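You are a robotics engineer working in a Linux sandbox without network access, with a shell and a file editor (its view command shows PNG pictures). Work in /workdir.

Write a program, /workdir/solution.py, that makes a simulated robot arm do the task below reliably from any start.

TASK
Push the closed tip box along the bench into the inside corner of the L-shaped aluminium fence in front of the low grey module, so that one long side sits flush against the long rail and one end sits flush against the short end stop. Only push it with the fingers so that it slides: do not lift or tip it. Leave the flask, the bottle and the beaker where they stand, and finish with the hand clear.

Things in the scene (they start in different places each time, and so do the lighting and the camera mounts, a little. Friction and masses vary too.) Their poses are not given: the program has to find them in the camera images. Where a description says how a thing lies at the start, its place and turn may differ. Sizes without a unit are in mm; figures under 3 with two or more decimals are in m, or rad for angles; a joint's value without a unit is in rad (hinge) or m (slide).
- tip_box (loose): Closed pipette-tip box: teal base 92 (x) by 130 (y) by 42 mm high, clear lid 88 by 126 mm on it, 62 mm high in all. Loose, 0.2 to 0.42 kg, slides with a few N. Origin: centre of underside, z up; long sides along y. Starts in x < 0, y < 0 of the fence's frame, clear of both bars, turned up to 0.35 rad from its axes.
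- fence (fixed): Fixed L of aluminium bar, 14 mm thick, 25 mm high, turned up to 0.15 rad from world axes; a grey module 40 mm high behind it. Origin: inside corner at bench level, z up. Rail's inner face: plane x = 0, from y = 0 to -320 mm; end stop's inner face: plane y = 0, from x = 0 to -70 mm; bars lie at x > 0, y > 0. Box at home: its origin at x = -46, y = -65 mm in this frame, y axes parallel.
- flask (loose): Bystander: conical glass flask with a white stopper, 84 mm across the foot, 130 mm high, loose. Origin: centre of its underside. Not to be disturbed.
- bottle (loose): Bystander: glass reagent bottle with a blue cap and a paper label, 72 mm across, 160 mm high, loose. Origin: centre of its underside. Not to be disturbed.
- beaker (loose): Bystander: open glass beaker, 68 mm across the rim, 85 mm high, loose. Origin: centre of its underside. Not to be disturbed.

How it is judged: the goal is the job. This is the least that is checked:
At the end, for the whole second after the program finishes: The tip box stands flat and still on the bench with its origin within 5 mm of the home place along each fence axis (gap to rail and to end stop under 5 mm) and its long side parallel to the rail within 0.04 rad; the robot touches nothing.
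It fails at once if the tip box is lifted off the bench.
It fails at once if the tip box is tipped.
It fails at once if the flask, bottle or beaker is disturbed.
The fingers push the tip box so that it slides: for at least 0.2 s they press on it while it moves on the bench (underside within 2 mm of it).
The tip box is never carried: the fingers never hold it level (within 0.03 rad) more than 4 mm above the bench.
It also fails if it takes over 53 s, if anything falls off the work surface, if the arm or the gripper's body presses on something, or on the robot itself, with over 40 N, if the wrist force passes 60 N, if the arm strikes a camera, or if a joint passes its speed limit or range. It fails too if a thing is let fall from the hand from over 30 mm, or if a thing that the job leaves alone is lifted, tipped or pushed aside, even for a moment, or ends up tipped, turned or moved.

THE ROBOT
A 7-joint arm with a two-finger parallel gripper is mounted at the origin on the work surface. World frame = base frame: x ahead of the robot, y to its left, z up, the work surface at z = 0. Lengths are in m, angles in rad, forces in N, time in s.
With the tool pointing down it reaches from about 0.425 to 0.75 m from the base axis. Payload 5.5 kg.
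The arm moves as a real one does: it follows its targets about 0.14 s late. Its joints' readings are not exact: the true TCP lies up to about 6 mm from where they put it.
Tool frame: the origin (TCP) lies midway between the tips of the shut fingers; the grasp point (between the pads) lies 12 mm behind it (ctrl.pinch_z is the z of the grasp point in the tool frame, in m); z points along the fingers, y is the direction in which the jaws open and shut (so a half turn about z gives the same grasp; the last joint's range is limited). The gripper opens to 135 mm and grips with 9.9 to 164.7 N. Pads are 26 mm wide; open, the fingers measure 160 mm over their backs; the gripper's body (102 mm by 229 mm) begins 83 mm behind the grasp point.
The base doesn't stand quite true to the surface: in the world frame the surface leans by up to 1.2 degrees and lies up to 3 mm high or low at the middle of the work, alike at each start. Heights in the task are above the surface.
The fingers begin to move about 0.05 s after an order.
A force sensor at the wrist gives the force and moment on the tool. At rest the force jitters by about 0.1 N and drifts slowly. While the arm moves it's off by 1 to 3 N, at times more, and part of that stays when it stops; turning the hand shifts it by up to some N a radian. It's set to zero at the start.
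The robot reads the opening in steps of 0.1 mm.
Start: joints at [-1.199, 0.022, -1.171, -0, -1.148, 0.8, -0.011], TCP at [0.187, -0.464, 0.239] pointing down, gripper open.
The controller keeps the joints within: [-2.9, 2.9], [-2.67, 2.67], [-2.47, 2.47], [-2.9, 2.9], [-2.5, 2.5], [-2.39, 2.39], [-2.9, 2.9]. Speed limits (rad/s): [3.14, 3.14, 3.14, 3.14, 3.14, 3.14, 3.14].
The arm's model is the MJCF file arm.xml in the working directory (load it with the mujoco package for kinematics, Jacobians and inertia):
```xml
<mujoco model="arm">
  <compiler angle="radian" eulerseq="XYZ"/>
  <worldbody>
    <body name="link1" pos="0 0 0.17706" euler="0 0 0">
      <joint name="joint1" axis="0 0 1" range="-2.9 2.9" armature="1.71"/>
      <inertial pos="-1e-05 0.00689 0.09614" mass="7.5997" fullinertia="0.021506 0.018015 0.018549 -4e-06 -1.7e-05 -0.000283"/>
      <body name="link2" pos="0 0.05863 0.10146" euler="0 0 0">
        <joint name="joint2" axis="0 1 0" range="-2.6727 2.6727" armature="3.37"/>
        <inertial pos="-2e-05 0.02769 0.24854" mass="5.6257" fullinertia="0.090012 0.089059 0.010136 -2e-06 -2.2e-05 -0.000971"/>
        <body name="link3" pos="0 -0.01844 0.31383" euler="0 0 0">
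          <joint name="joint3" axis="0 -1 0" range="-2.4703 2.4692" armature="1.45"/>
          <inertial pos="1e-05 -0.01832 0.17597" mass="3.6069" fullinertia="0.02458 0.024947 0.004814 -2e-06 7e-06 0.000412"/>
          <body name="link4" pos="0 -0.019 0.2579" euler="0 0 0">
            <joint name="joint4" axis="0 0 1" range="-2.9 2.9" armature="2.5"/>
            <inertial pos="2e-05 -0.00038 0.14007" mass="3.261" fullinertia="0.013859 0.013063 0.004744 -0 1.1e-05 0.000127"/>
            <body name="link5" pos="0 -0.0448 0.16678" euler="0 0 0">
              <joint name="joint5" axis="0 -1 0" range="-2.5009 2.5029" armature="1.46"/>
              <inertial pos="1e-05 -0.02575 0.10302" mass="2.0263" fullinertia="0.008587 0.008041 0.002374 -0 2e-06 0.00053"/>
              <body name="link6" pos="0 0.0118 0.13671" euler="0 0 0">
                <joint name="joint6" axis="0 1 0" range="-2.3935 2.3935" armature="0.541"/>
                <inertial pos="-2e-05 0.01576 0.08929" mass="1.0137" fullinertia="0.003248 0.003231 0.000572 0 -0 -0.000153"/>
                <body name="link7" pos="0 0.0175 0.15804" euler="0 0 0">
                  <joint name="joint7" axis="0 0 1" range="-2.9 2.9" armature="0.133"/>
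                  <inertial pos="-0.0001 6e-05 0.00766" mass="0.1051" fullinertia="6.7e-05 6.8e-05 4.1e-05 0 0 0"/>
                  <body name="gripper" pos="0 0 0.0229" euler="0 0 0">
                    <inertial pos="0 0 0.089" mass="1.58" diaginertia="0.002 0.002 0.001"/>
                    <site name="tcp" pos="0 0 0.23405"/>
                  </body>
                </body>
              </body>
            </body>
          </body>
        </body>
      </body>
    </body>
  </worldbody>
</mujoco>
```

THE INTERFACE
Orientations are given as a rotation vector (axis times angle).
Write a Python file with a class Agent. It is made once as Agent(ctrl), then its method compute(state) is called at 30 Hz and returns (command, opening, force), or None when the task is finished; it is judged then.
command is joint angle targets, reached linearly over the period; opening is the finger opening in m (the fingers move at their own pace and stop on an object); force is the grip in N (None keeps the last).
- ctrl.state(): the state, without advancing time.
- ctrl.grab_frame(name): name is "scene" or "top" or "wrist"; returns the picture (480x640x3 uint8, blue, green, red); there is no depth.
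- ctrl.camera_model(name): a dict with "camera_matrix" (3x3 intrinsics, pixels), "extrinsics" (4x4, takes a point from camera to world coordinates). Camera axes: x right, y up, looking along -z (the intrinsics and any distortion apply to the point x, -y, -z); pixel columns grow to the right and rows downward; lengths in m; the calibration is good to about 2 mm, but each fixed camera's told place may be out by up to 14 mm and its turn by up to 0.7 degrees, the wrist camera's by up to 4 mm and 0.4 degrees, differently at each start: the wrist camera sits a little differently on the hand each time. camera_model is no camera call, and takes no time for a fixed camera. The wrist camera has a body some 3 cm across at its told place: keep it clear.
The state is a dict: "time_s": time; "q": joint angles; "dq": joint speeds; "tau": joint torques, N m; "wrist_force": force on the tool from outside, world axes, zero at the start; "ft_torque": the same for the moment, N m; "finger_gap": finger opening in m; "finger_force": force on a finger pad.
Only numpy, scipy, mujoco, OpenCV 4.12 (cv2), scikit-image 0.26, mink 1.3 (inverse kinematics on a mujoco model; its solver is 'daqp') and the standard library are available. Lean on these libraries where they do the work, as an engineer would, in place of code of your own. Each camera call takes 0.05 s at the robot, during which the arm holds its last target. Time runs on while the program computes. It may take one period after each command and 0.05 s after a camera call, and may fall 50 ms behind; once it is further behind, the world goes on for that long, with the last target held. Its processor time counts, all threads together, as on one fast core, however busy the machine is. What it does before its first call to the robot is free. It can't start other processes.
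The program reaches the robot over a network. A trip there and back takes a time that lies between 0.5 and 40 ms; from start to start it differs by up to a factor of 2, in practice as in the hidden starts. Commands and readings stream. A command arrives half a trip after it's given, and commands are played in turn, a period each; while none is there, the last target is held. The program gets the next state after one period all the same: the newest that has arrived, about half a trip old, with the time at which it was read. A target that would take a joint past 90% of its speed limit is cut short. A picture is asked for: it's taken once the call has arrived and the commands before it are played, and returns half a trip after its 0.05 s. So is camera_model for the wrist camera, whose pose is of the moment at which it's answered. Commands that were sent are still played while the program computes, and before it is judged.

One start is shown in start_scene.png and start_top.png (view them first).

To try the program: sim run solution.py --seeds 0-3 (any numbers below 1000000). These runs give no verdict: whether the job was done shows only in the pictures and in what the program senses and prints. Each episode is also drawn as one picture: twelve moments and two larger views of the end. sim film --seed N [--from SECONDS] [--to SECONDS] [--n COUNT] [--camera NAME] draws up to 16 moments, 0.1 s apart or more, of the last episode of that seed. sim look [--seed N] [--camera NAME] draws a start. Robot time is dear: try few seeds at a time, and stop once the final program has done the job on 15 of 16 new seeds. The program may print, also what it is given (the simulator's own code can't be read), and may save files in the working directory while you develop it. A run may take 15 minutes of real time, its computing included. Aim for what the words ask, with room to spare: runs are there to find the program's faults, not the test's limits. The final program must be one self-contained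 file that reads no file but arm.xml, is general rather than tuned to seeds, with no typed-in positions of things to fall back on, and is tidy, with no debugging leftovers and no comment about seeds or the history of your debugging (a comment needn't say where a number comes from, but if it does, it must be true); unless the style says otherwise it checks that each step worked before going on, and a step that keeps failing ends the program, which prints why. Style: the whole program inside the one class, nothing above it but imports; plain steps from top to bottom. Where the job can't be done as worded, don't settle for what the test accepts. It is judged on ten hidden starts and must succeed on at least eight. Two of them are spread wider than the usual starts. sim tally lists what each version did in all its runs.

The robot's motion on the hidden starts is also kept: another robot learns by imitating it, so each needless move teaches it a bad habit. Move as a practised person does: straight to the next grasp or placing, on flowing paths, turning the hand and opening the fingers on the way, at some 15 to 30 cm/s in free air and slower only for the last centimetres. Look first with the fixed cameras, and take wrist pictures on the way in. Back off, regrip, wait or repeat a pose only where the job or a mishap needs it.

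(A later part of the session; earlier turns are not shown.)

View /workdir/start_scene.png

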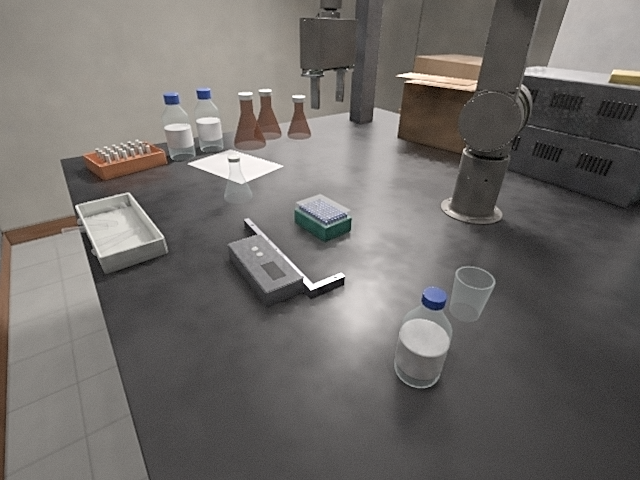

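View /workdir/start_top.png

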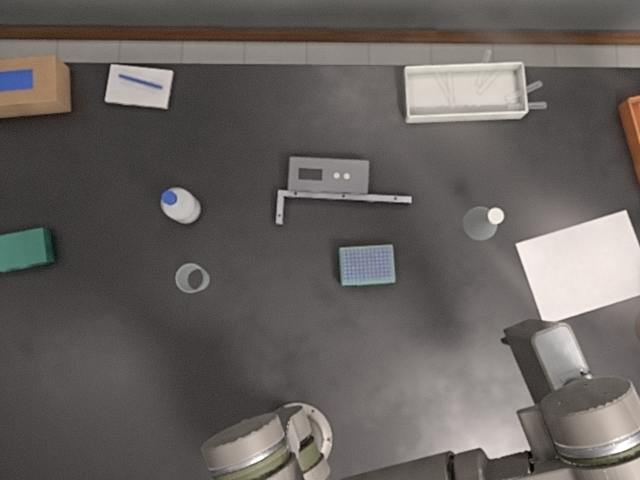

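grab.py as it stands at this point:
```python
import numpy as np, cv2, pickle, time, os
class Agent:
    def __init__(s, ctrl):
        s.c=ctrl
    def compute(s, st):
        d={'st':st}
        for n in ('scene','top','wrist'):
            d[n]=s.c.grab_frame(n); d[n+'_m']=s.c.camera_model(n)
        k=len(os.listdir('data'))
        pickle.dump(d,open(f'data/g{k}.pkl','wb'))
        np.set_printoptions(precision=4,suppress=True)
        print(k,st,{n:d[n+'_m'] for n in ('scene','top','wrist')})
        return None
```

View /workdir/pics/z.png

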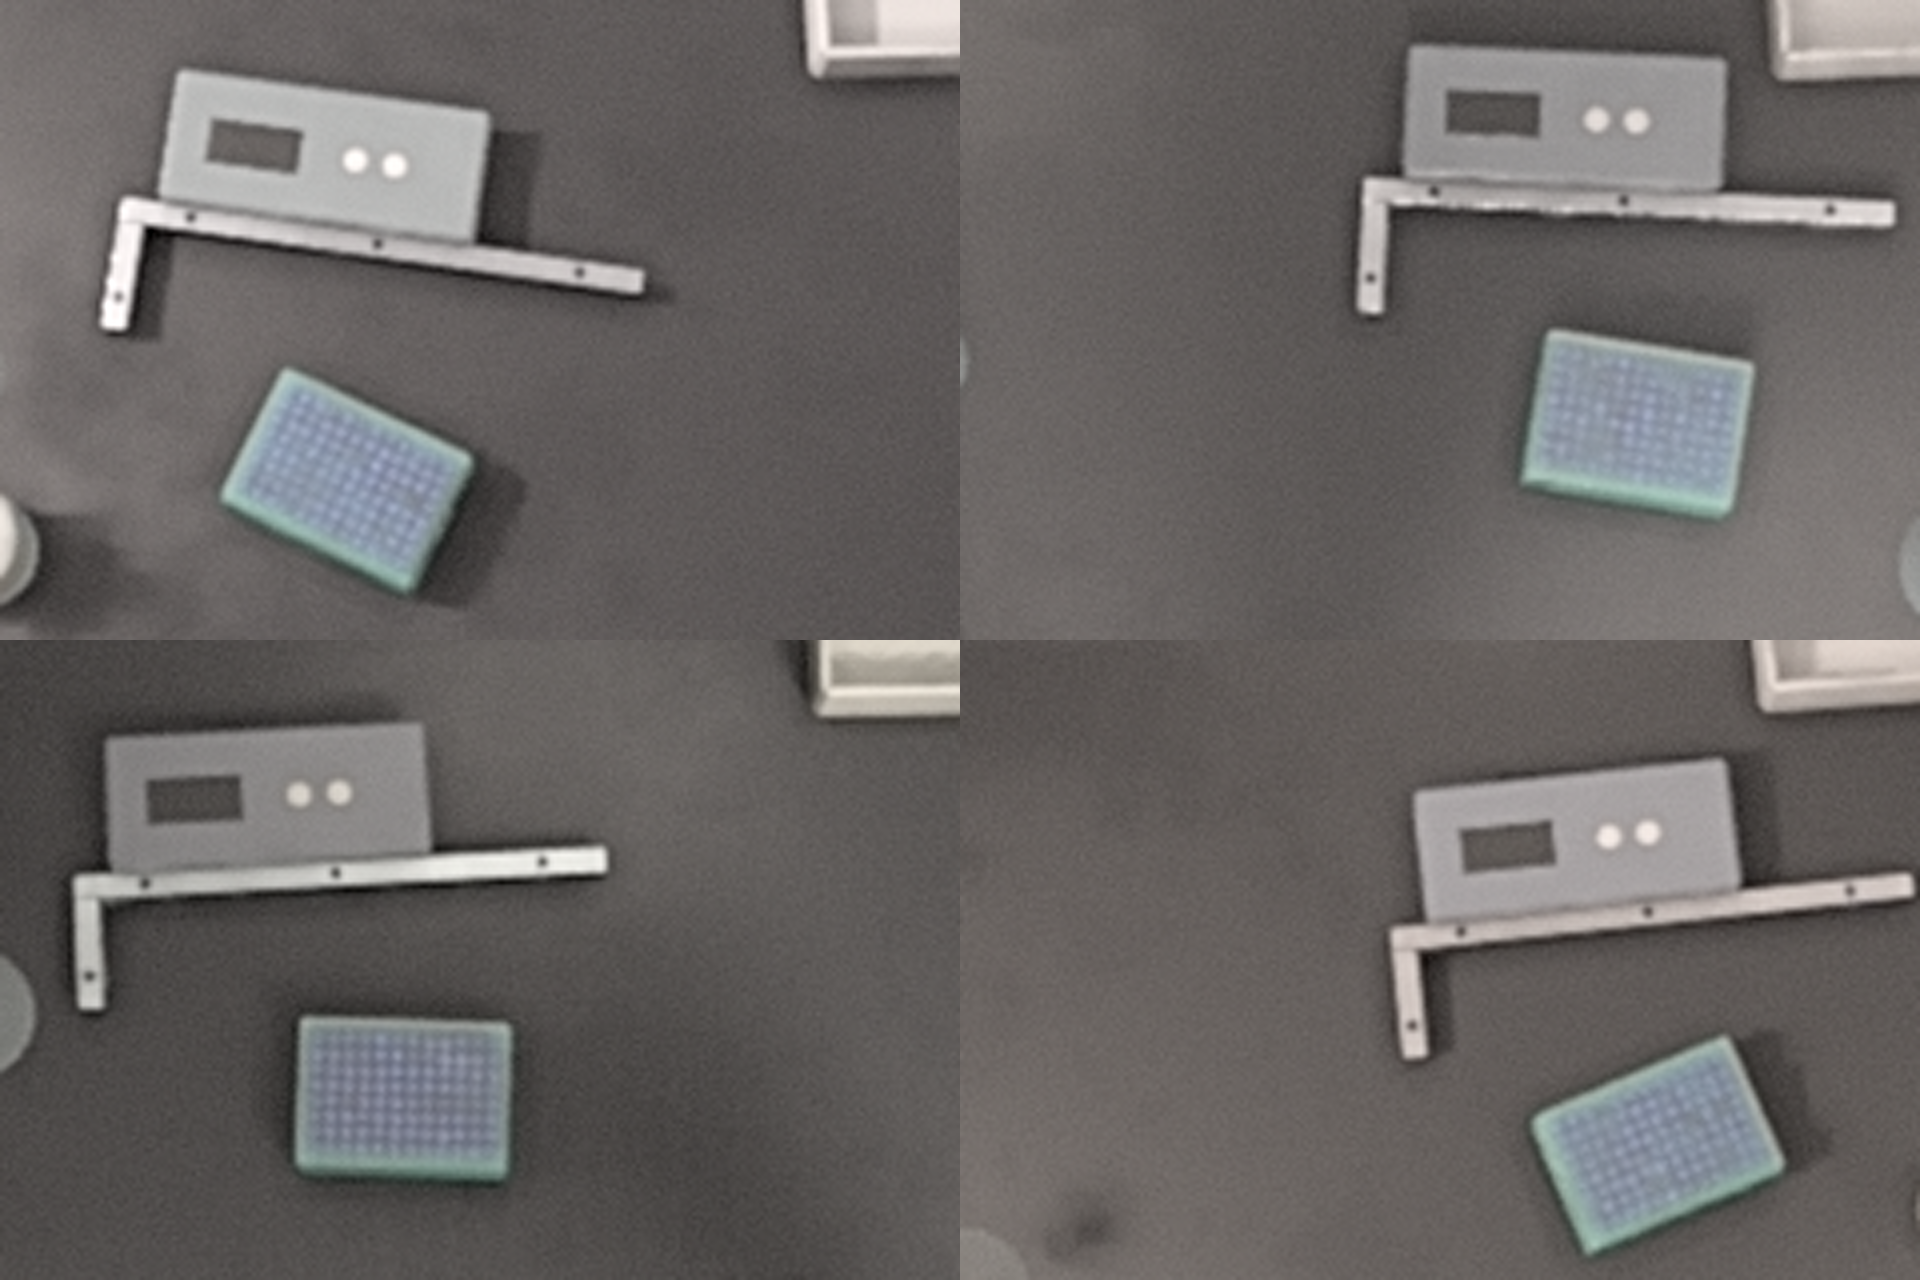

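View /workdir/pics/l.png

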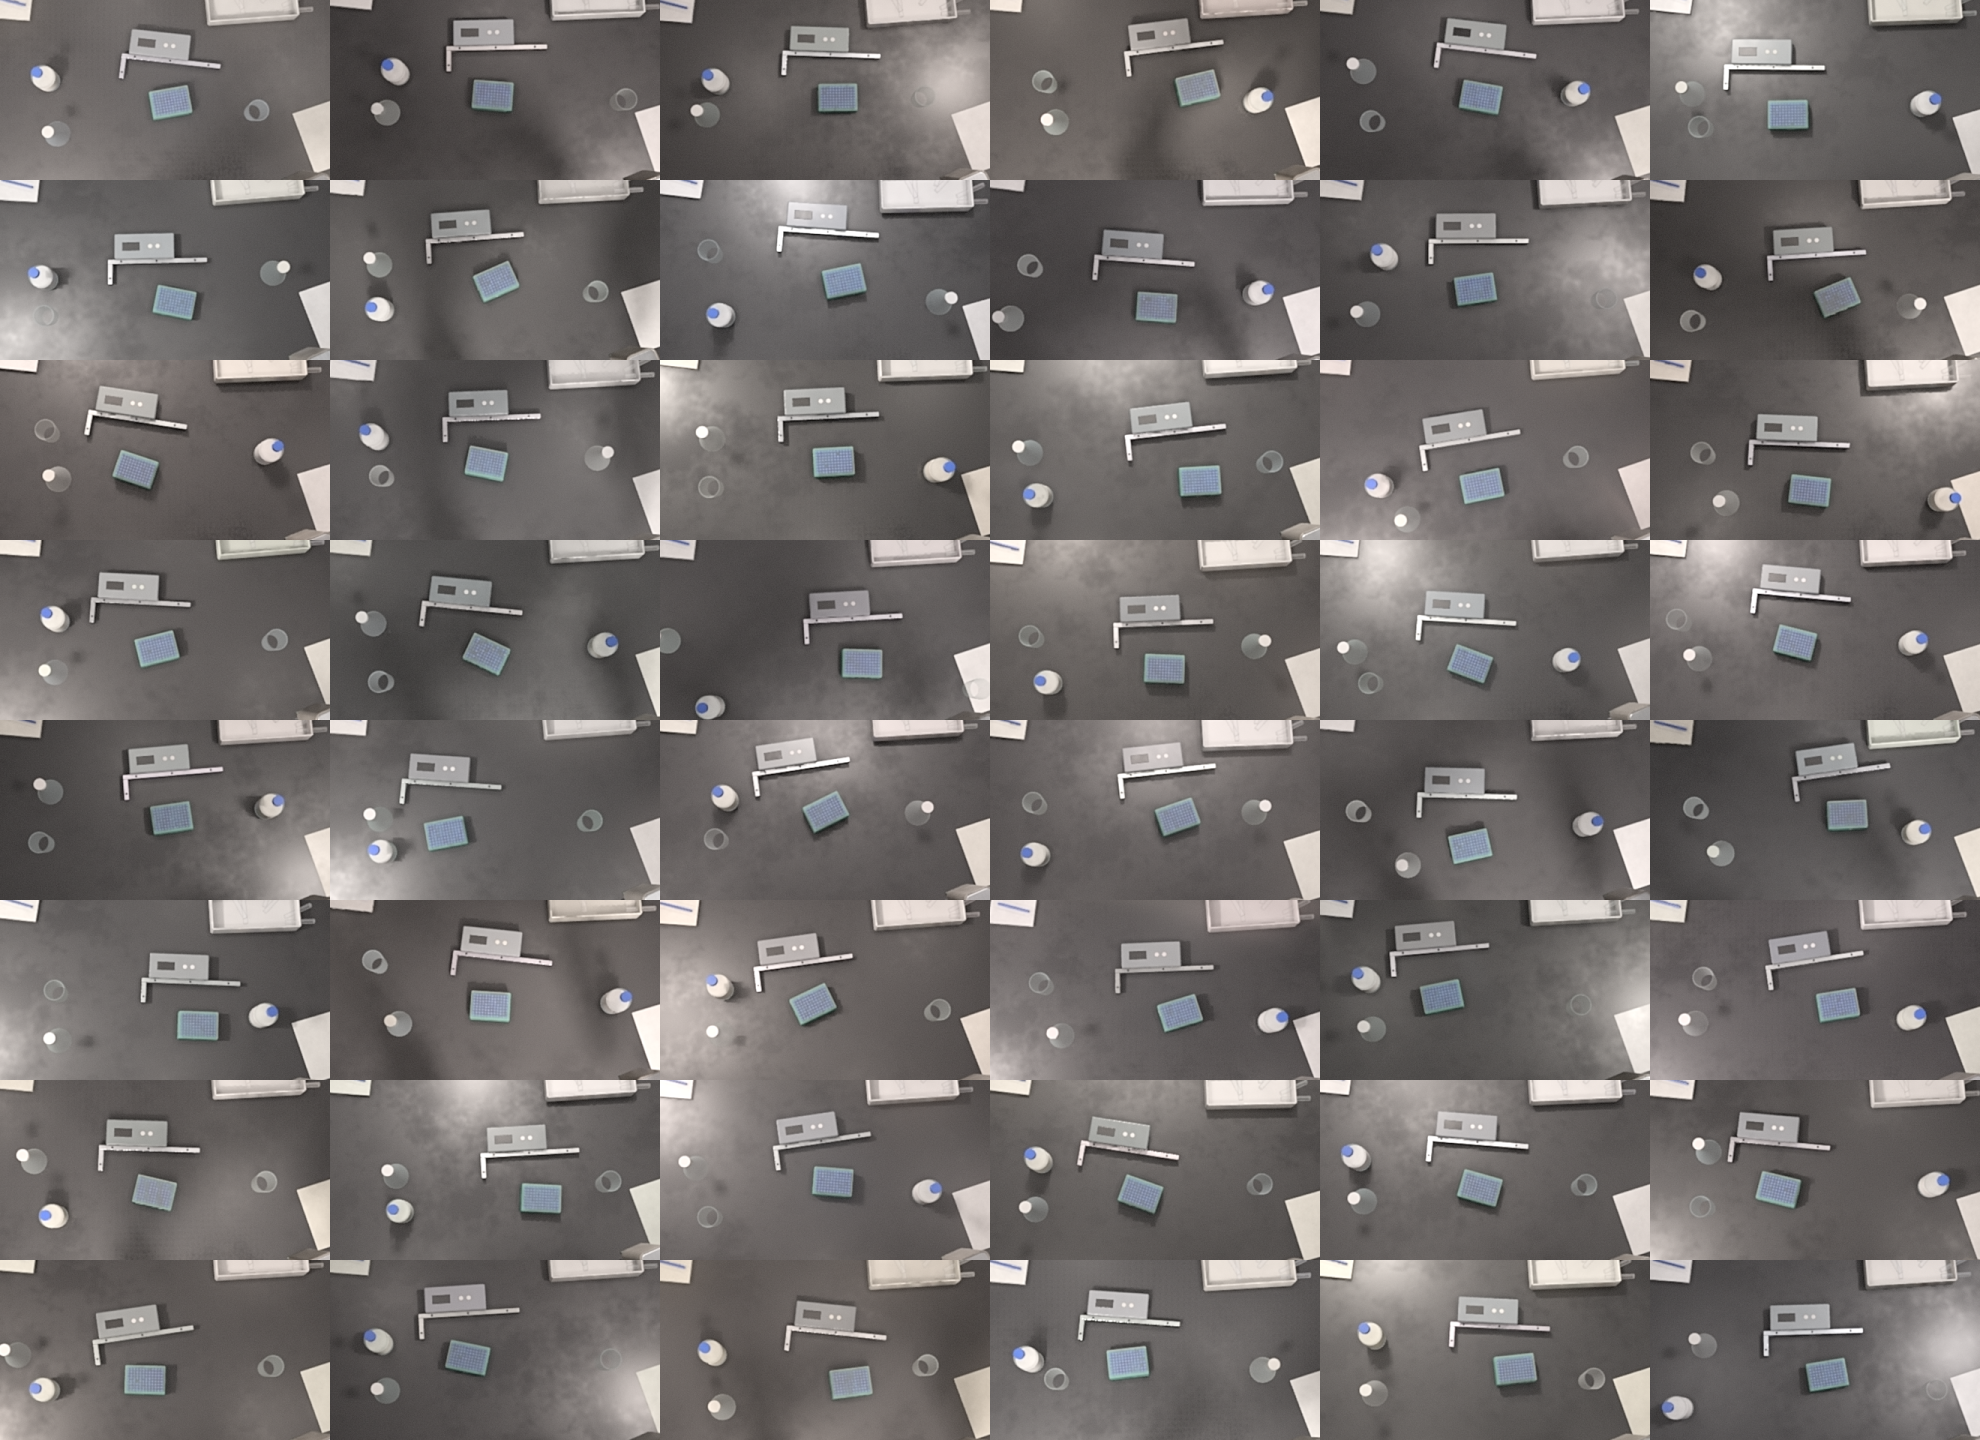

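```bash
cd /workdir; cat > per.py <<'E'
import cv2, numpy as np
from scipy.ndimage import map_coordinates
from scipy.optimize import least_squares
class P:
    BOX_HALF = np.array([0.046, 0.065])
    BASE_HEIGHT = 0.042
    BAR_HEIGHT = 0.025
    FENCE_OUTLINE = np.array([[0, 0], [0, -0.32], [0.014, -0.32], [0.014, 0.014], [-0.07, 0.014], [-0.07, 0]])

    @staticmethod
    def place(pose, points):
        c, s = np.cos(pose[2]), np.sin(pose[2])
        return np.asarray(points) @ np.array([[c, s], [-s, c]]) + pose[:2]

    @staticmethod
    def projection(model):
        return model["camera_matrix"] @ np.diag([1, -1, -1]) @ np.linalg.inv(model["extrinsics"])[:3]

    @staticmethod
    def to_pixels(camera, xy, z):
        p = np.column_stack([xy, np.broadcast_to(z, len(xy)), np.ones(len(xy))]) @ camera.T
        return p[:, :2] / p[:, 2:]

    @staticmethod
    def plane_to_image(camera, z):
        return np.column_stack([camera[:, :2], camera[:, 2] * z + camera[:, 3]])

    def to_plane(self, camera, pixels, z):
        pixels = np.asarray(pixels, float).reshape(1, -1, 2)
        return cv2.perspectiveTransform(pixels, np.linalg.inv(self.plane_to_image(camera, z)))[0]

    @staticmethod
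    def colours(image):
        b, g, r = cv2.split(cv2.GaussianBlur(image, (0, 0), 1).astype(np.float32))
        level = (b + g + r) / 3 + 10
        return (g - r) / level, (b - g) / level

    def fit_outline(self, feature, camera, pose, outline, heights, reaches):
        points, normals, z = [], [], []
        for a, b, height in zip(outline, np.roll(outline, -1, axis=0), heights):
            length = np.linalg.norm(b - a)
            for s in np.arange(0.006, length - 0.005, 0.004) / length:
                points.append(a + s * (b - a))
                normals.append(np.array([b[1] - a[1], a[0] - b[0]]) / length)
                z.append(height)
        points, normals, z = np.array(points), np.array(normals), np.array(z)
        for reach in reaches:
            steps = np.linspace(-reach, reach, 41)
            probes = self.place(pose, points[:, None] + steps[:, None] * normals[:, None])
            pixels = self.to_pixels(camera, probes.reshape(-1, 2), np.repeat(z, len(steps)))
            profile = map_coordinates(feature, pixels.T[::-1], order=1, cval=np.nan).reshape(len(points), -1)
            fall = np.nan_to_num(profile[:, :-4] - profile[:, 4:])
            strength = fall.max(axis=1)
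            seen = strength > 0.25 * np.percentile(strength, 75)
            edge = probes[np.arange(len(points)), fall.argmax(axis=1) + 2]
            def misfit(p):
                return np.sum((edge - self.place(p, points)) * self.place([0, 0, p[2]], normals), axis=1)[seen]
            fit = least_squares(misfit, pose, loss="soft_l1", f_scale=0.0005, x_scale=[1, 1, 10], max_nfev=15)
            pose = fit.x
        self.dbg=(edge[seen],z[seen])
        return pose, np.sum(np.abs(fit.fun) < 0.002) / len(points)

    def find_box(self, image, camera):
        teal, blue = self.colours(image)
        mask = cv2.morphologyEx(((teal > 0.12) | (blue > 0.12)).astype(np.uint8), cv2.MORPH_CLOSE, np.ones((5, 5)))
        best=None
        for contour in cv2.findContours(mask, cv2.RETR_EXTERNAL, cv2.CHAIN_APPROX_SIMPLE)[0]:
            x, y, w, h = cv2.boundingRect(contour)
            if min(w,h)<20 or np.mean(blue[y:y + h, x:x + w] > 0.1) < 0.15: continue
            centre, size, angle = cv2.minAreaRect(self.to_plane(camera, contour, self.BASE_HEIGHT).astype(np.float32))
            error = np.abs(np.sort(size) - 2 * self.BOX_HALF).max()
            yaw = np.radians(angle) + (np.pi / 2 if size[0] > size[1] else 0)
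            if error<0.025 and (best is None or error<best[0]): best=error,np.array([*centre,(yaw+np.pi/2)%np.pi-np.pi/2])
        return best

    def fit_box(self, image, camera, pose):
        corners = self.BOX_HALF * [[-1, -1], [1, -1], [1, 1], [-1, 1]]
        eye = -np.linalg.solve(camera[:, :3], camera[:, 3])
        ex, ey = self.place([0, 0, -pose[2]], eye[:2] - pose[:2]) / self.BOX_HALF
        heights = np.where([ey < -1, ex > 1, ey > 1, ex < -1], 0, self.BASE_HEIGHT)
        return self.fit_outline(self.colours(image)[0], camera, pose, corners, heights, (0.012, 0.006))

    def fit_fence(self, image, camera, pose):
        grey = np.log(cv2.cvtColor(image, cv2.COLOR_BGR2GRAY).astype(np.float32) + 10)
        return self.fit_outline(grey, camera, pose, self.FENCE_OUTLINE, [self.BAR_HEIGHT] * 6, (0.007, 0.005))

    def find_fence(self, image, camera, box):
        cell = 0.003
        grey = cv2.cvtColor(image, cv2.COLOR_BGR2GRAY)
        ridges = np.minimum(cv2.morphologyEx(grey, cv2.MORPH_TOPHAT, np.ones((11, 11))), 60)
        low = np.array([-0.1, -0.35])
        corners = np.round((self.FENCE_OUTLINE - low) / cell * 16).astype(np.int32)
        template = cv2.fillPoly(np.zeros((130, 50), np.uint8), [corners], 255, cv2.LINE_AA, 4)
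        best = (-1, None)
        for yaw in np.arange(-0.33, 0.34, 0.03):
            c, s = cell * np.cos(yaw), cell * np.sin(yaw)
            origin = self.place([*box[:2], yaw], low)
            grid = np.array([[c, -s, origin[0]], [s, c, origin[1]], [0, 0, 1]])
            plan = cv2.warpPerspective(ridges, self.plane_to_image(camera, self.BAR_HEIGHT) @ grid, (160, 260), flags=cv2.INTER_LINEAR | cv2.WARP_INVERSE_MAP)
            _, score, _, at = cv2.minMaxLoc(cv2.matchTemplate(plan, template, cv2.TM_CCOEFF_NORMED))
            if score > best[0]:
                best = score, np.array([*self.place([*box[:2], yaw], np.array(at) * cell), yaw])
        return best

    def find_tall(self, image, camera):
        grey = cv2.cvtColor(image, cv2.COLOR_BGR2GRAY)
        teal, blue = self.colours(image)
        out=[]
        n,_,stats,cen=cv2.connectedComponentsWithStats((blue>0.35).astype(np.uint8))
        for s,c in zip(stats[1:],cen[1:]):
            if 80<s[4]<350 and max(s[2:4])<24: out.append(('b',self.to_plane(camera,c,0.16)[0],c,s[2:]))
        cs=cv2.HoughCircles(grey,cv2.HOUGH_GRADIENT_ALT,1,10,param1=100,param2=0.8,minRadius=6,maxRadius=11)
        for c in ([] if cs is None else cs[0]):
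            out.append(('c',self.to_plane(camera,c[:2],0.13)[0],c[:2],c[2]))
        return out
E
cat > tper.py <<'E'
import pickle,glob,time,cv2,numpy as np
from per import P
np.set_printoptions(precision=3,suppress=True,linewidth=200)
cv2.setNumThreads(1)
p=P();D=[pickle.load(open(f'data/g{k}.pkl','rb')) for k in range(12)]
S=[(d['top'],d['top_m']) for d in D]+[(cv2.imread(f),D[10]['top_m']) for f in sorted(glob.glob('looks/*'))]
O=[];R=[]
for k,(im,m) in enumerate(S):
    t=time.time();c=p.projection(m);e,b0=p.find_box(im,c);b,qb=p.fit_box(im,c,b0);sc,f0=p.find_fence(im,c,b);f,qf=p.fit_fence(im,c,f0);T=p.find_tall(im,c);t=time.time()-t
    rel=np.r_[p.place([0,0,-f[2]],b[:2]-f[:2]),b[2]-f[2]]
    print(k,f'{e:.3f} {qb:.2f} {sc:.2f} {qf:.2f} t={t:.3f}',b-b0,f-f0,f,rel,[(a[0],a[3]) if a[0]=='b' else round(float(a[3]),1) for a in T])
    R.append((b,f,T))
    o=im.copy()
    for xy,z in((p.place(f,p.FENCE_OUTLINE),.025),(p.place(b,p.BOX_HALF*[[-1,-1],[1,-1],[1,1],[-1,1]]),.042)):
        cv2.polylines(o,[(p.to_pixels(c,xy,z)*16).astype(np.int32)],True,(0,0,255),1,cv2.LINE_AA,4)
    for a in T: cv2.circle(o,tuple(int(v) for v in a[2]),12 if a[0]=='b' else 15,(0,255,0) if a[0]=='b' else (0,255,255),1)
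    O.append(o[90:330,120:560])
pickle.dump(R,open('R.pkl','wb'))
cv2.imwrite('pics/l.png',cv2.resize(np.vstack([np.hstack(O[r*6:r*6+6]) for r in range(10)]),None,fx=.75,fy=.75,interpolation=cv2.INTER_AREA))
E
python tper.py
```

View /workdir/pics/l.png

```text
0 0.008 0.14 0.82 0.46 t=0.256 [ 0.008  0.005 -0.017] [-0.002  0.002  0.004] [ 0.676  0.185 -0.146] [-0.139 -0.139  0.116] [('b', array([ 13,  11, 110], dtype=int32)), 8.4]
1 0.010 0.16 0.77 0.53 t=0.184 [ 0.011 -0.001  0.072] [-0.002  0.001 -0.   ] [ 0.691  0.165 -0.12 ] [-0.145 -0.157 -0.258] [8.1, 8.4]
2 0.002 0.23 0.84 0.46 t=0.203 [ 0.005  0.004 -0.052] [ 0.    -0.    -0.009] [0.595 0.276 0.141] [-0.155 -0.181 -0.103] [('b', array([12, 10, 96], dtype=int32)), 8.3, 10.3]
3 0.002 0.18 0.81 0.49 t=0.199 [0.009 0.001 0.076] [-0.003 -0.    -0.003] [0.693 0.042 0.027] [-0.158 -0.18  -0.205] [7.8]
4 0.005 0.31 0.81 0.53 t=0.203 [0.007 0.001 0.003] [-0.004  0.002  0.013] [ 0.693  0.091 -0.137] [-0.145 -0.185 -0.211] [8.2]
5 0.002 0.25 0.83 0.61 t=0.196 [0.006 0.001 0.067] [-0.     0.    -0.011] [ 0.628  0.083 -0.071] [-0.163 -0.182 -0.311] [('b', array([ 14,  12, 131], dtype=int32)), 8.3]
6 0.005 0.21 0.80 0.55 t=0.183 [ 0.008  0.002 -0.007] [-0.    -0.    -0.017] [ 0.696  0.137 -0.077] [-0.154 -0.143  0.234] [('b', array([ 14,  11, 118], dtype=int32)), 8.3, 8.1]
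Traceback (most recent call last):
  File "/workdir/tper.py", line 9, in <module>
    t=time.time();c=p.projection(m);e,b0=p.find_box(im,c);b,qb=p.fit_box(im,c,b0);sc,f0=p.find_fence(im,c,b);f,qf=p.fit_fence(im,c,f0);T=p.find_tall(im,c);t=time.time()-t
                                    ^^^^
TypeError: cannot unpack non-iterable NoneType object
```

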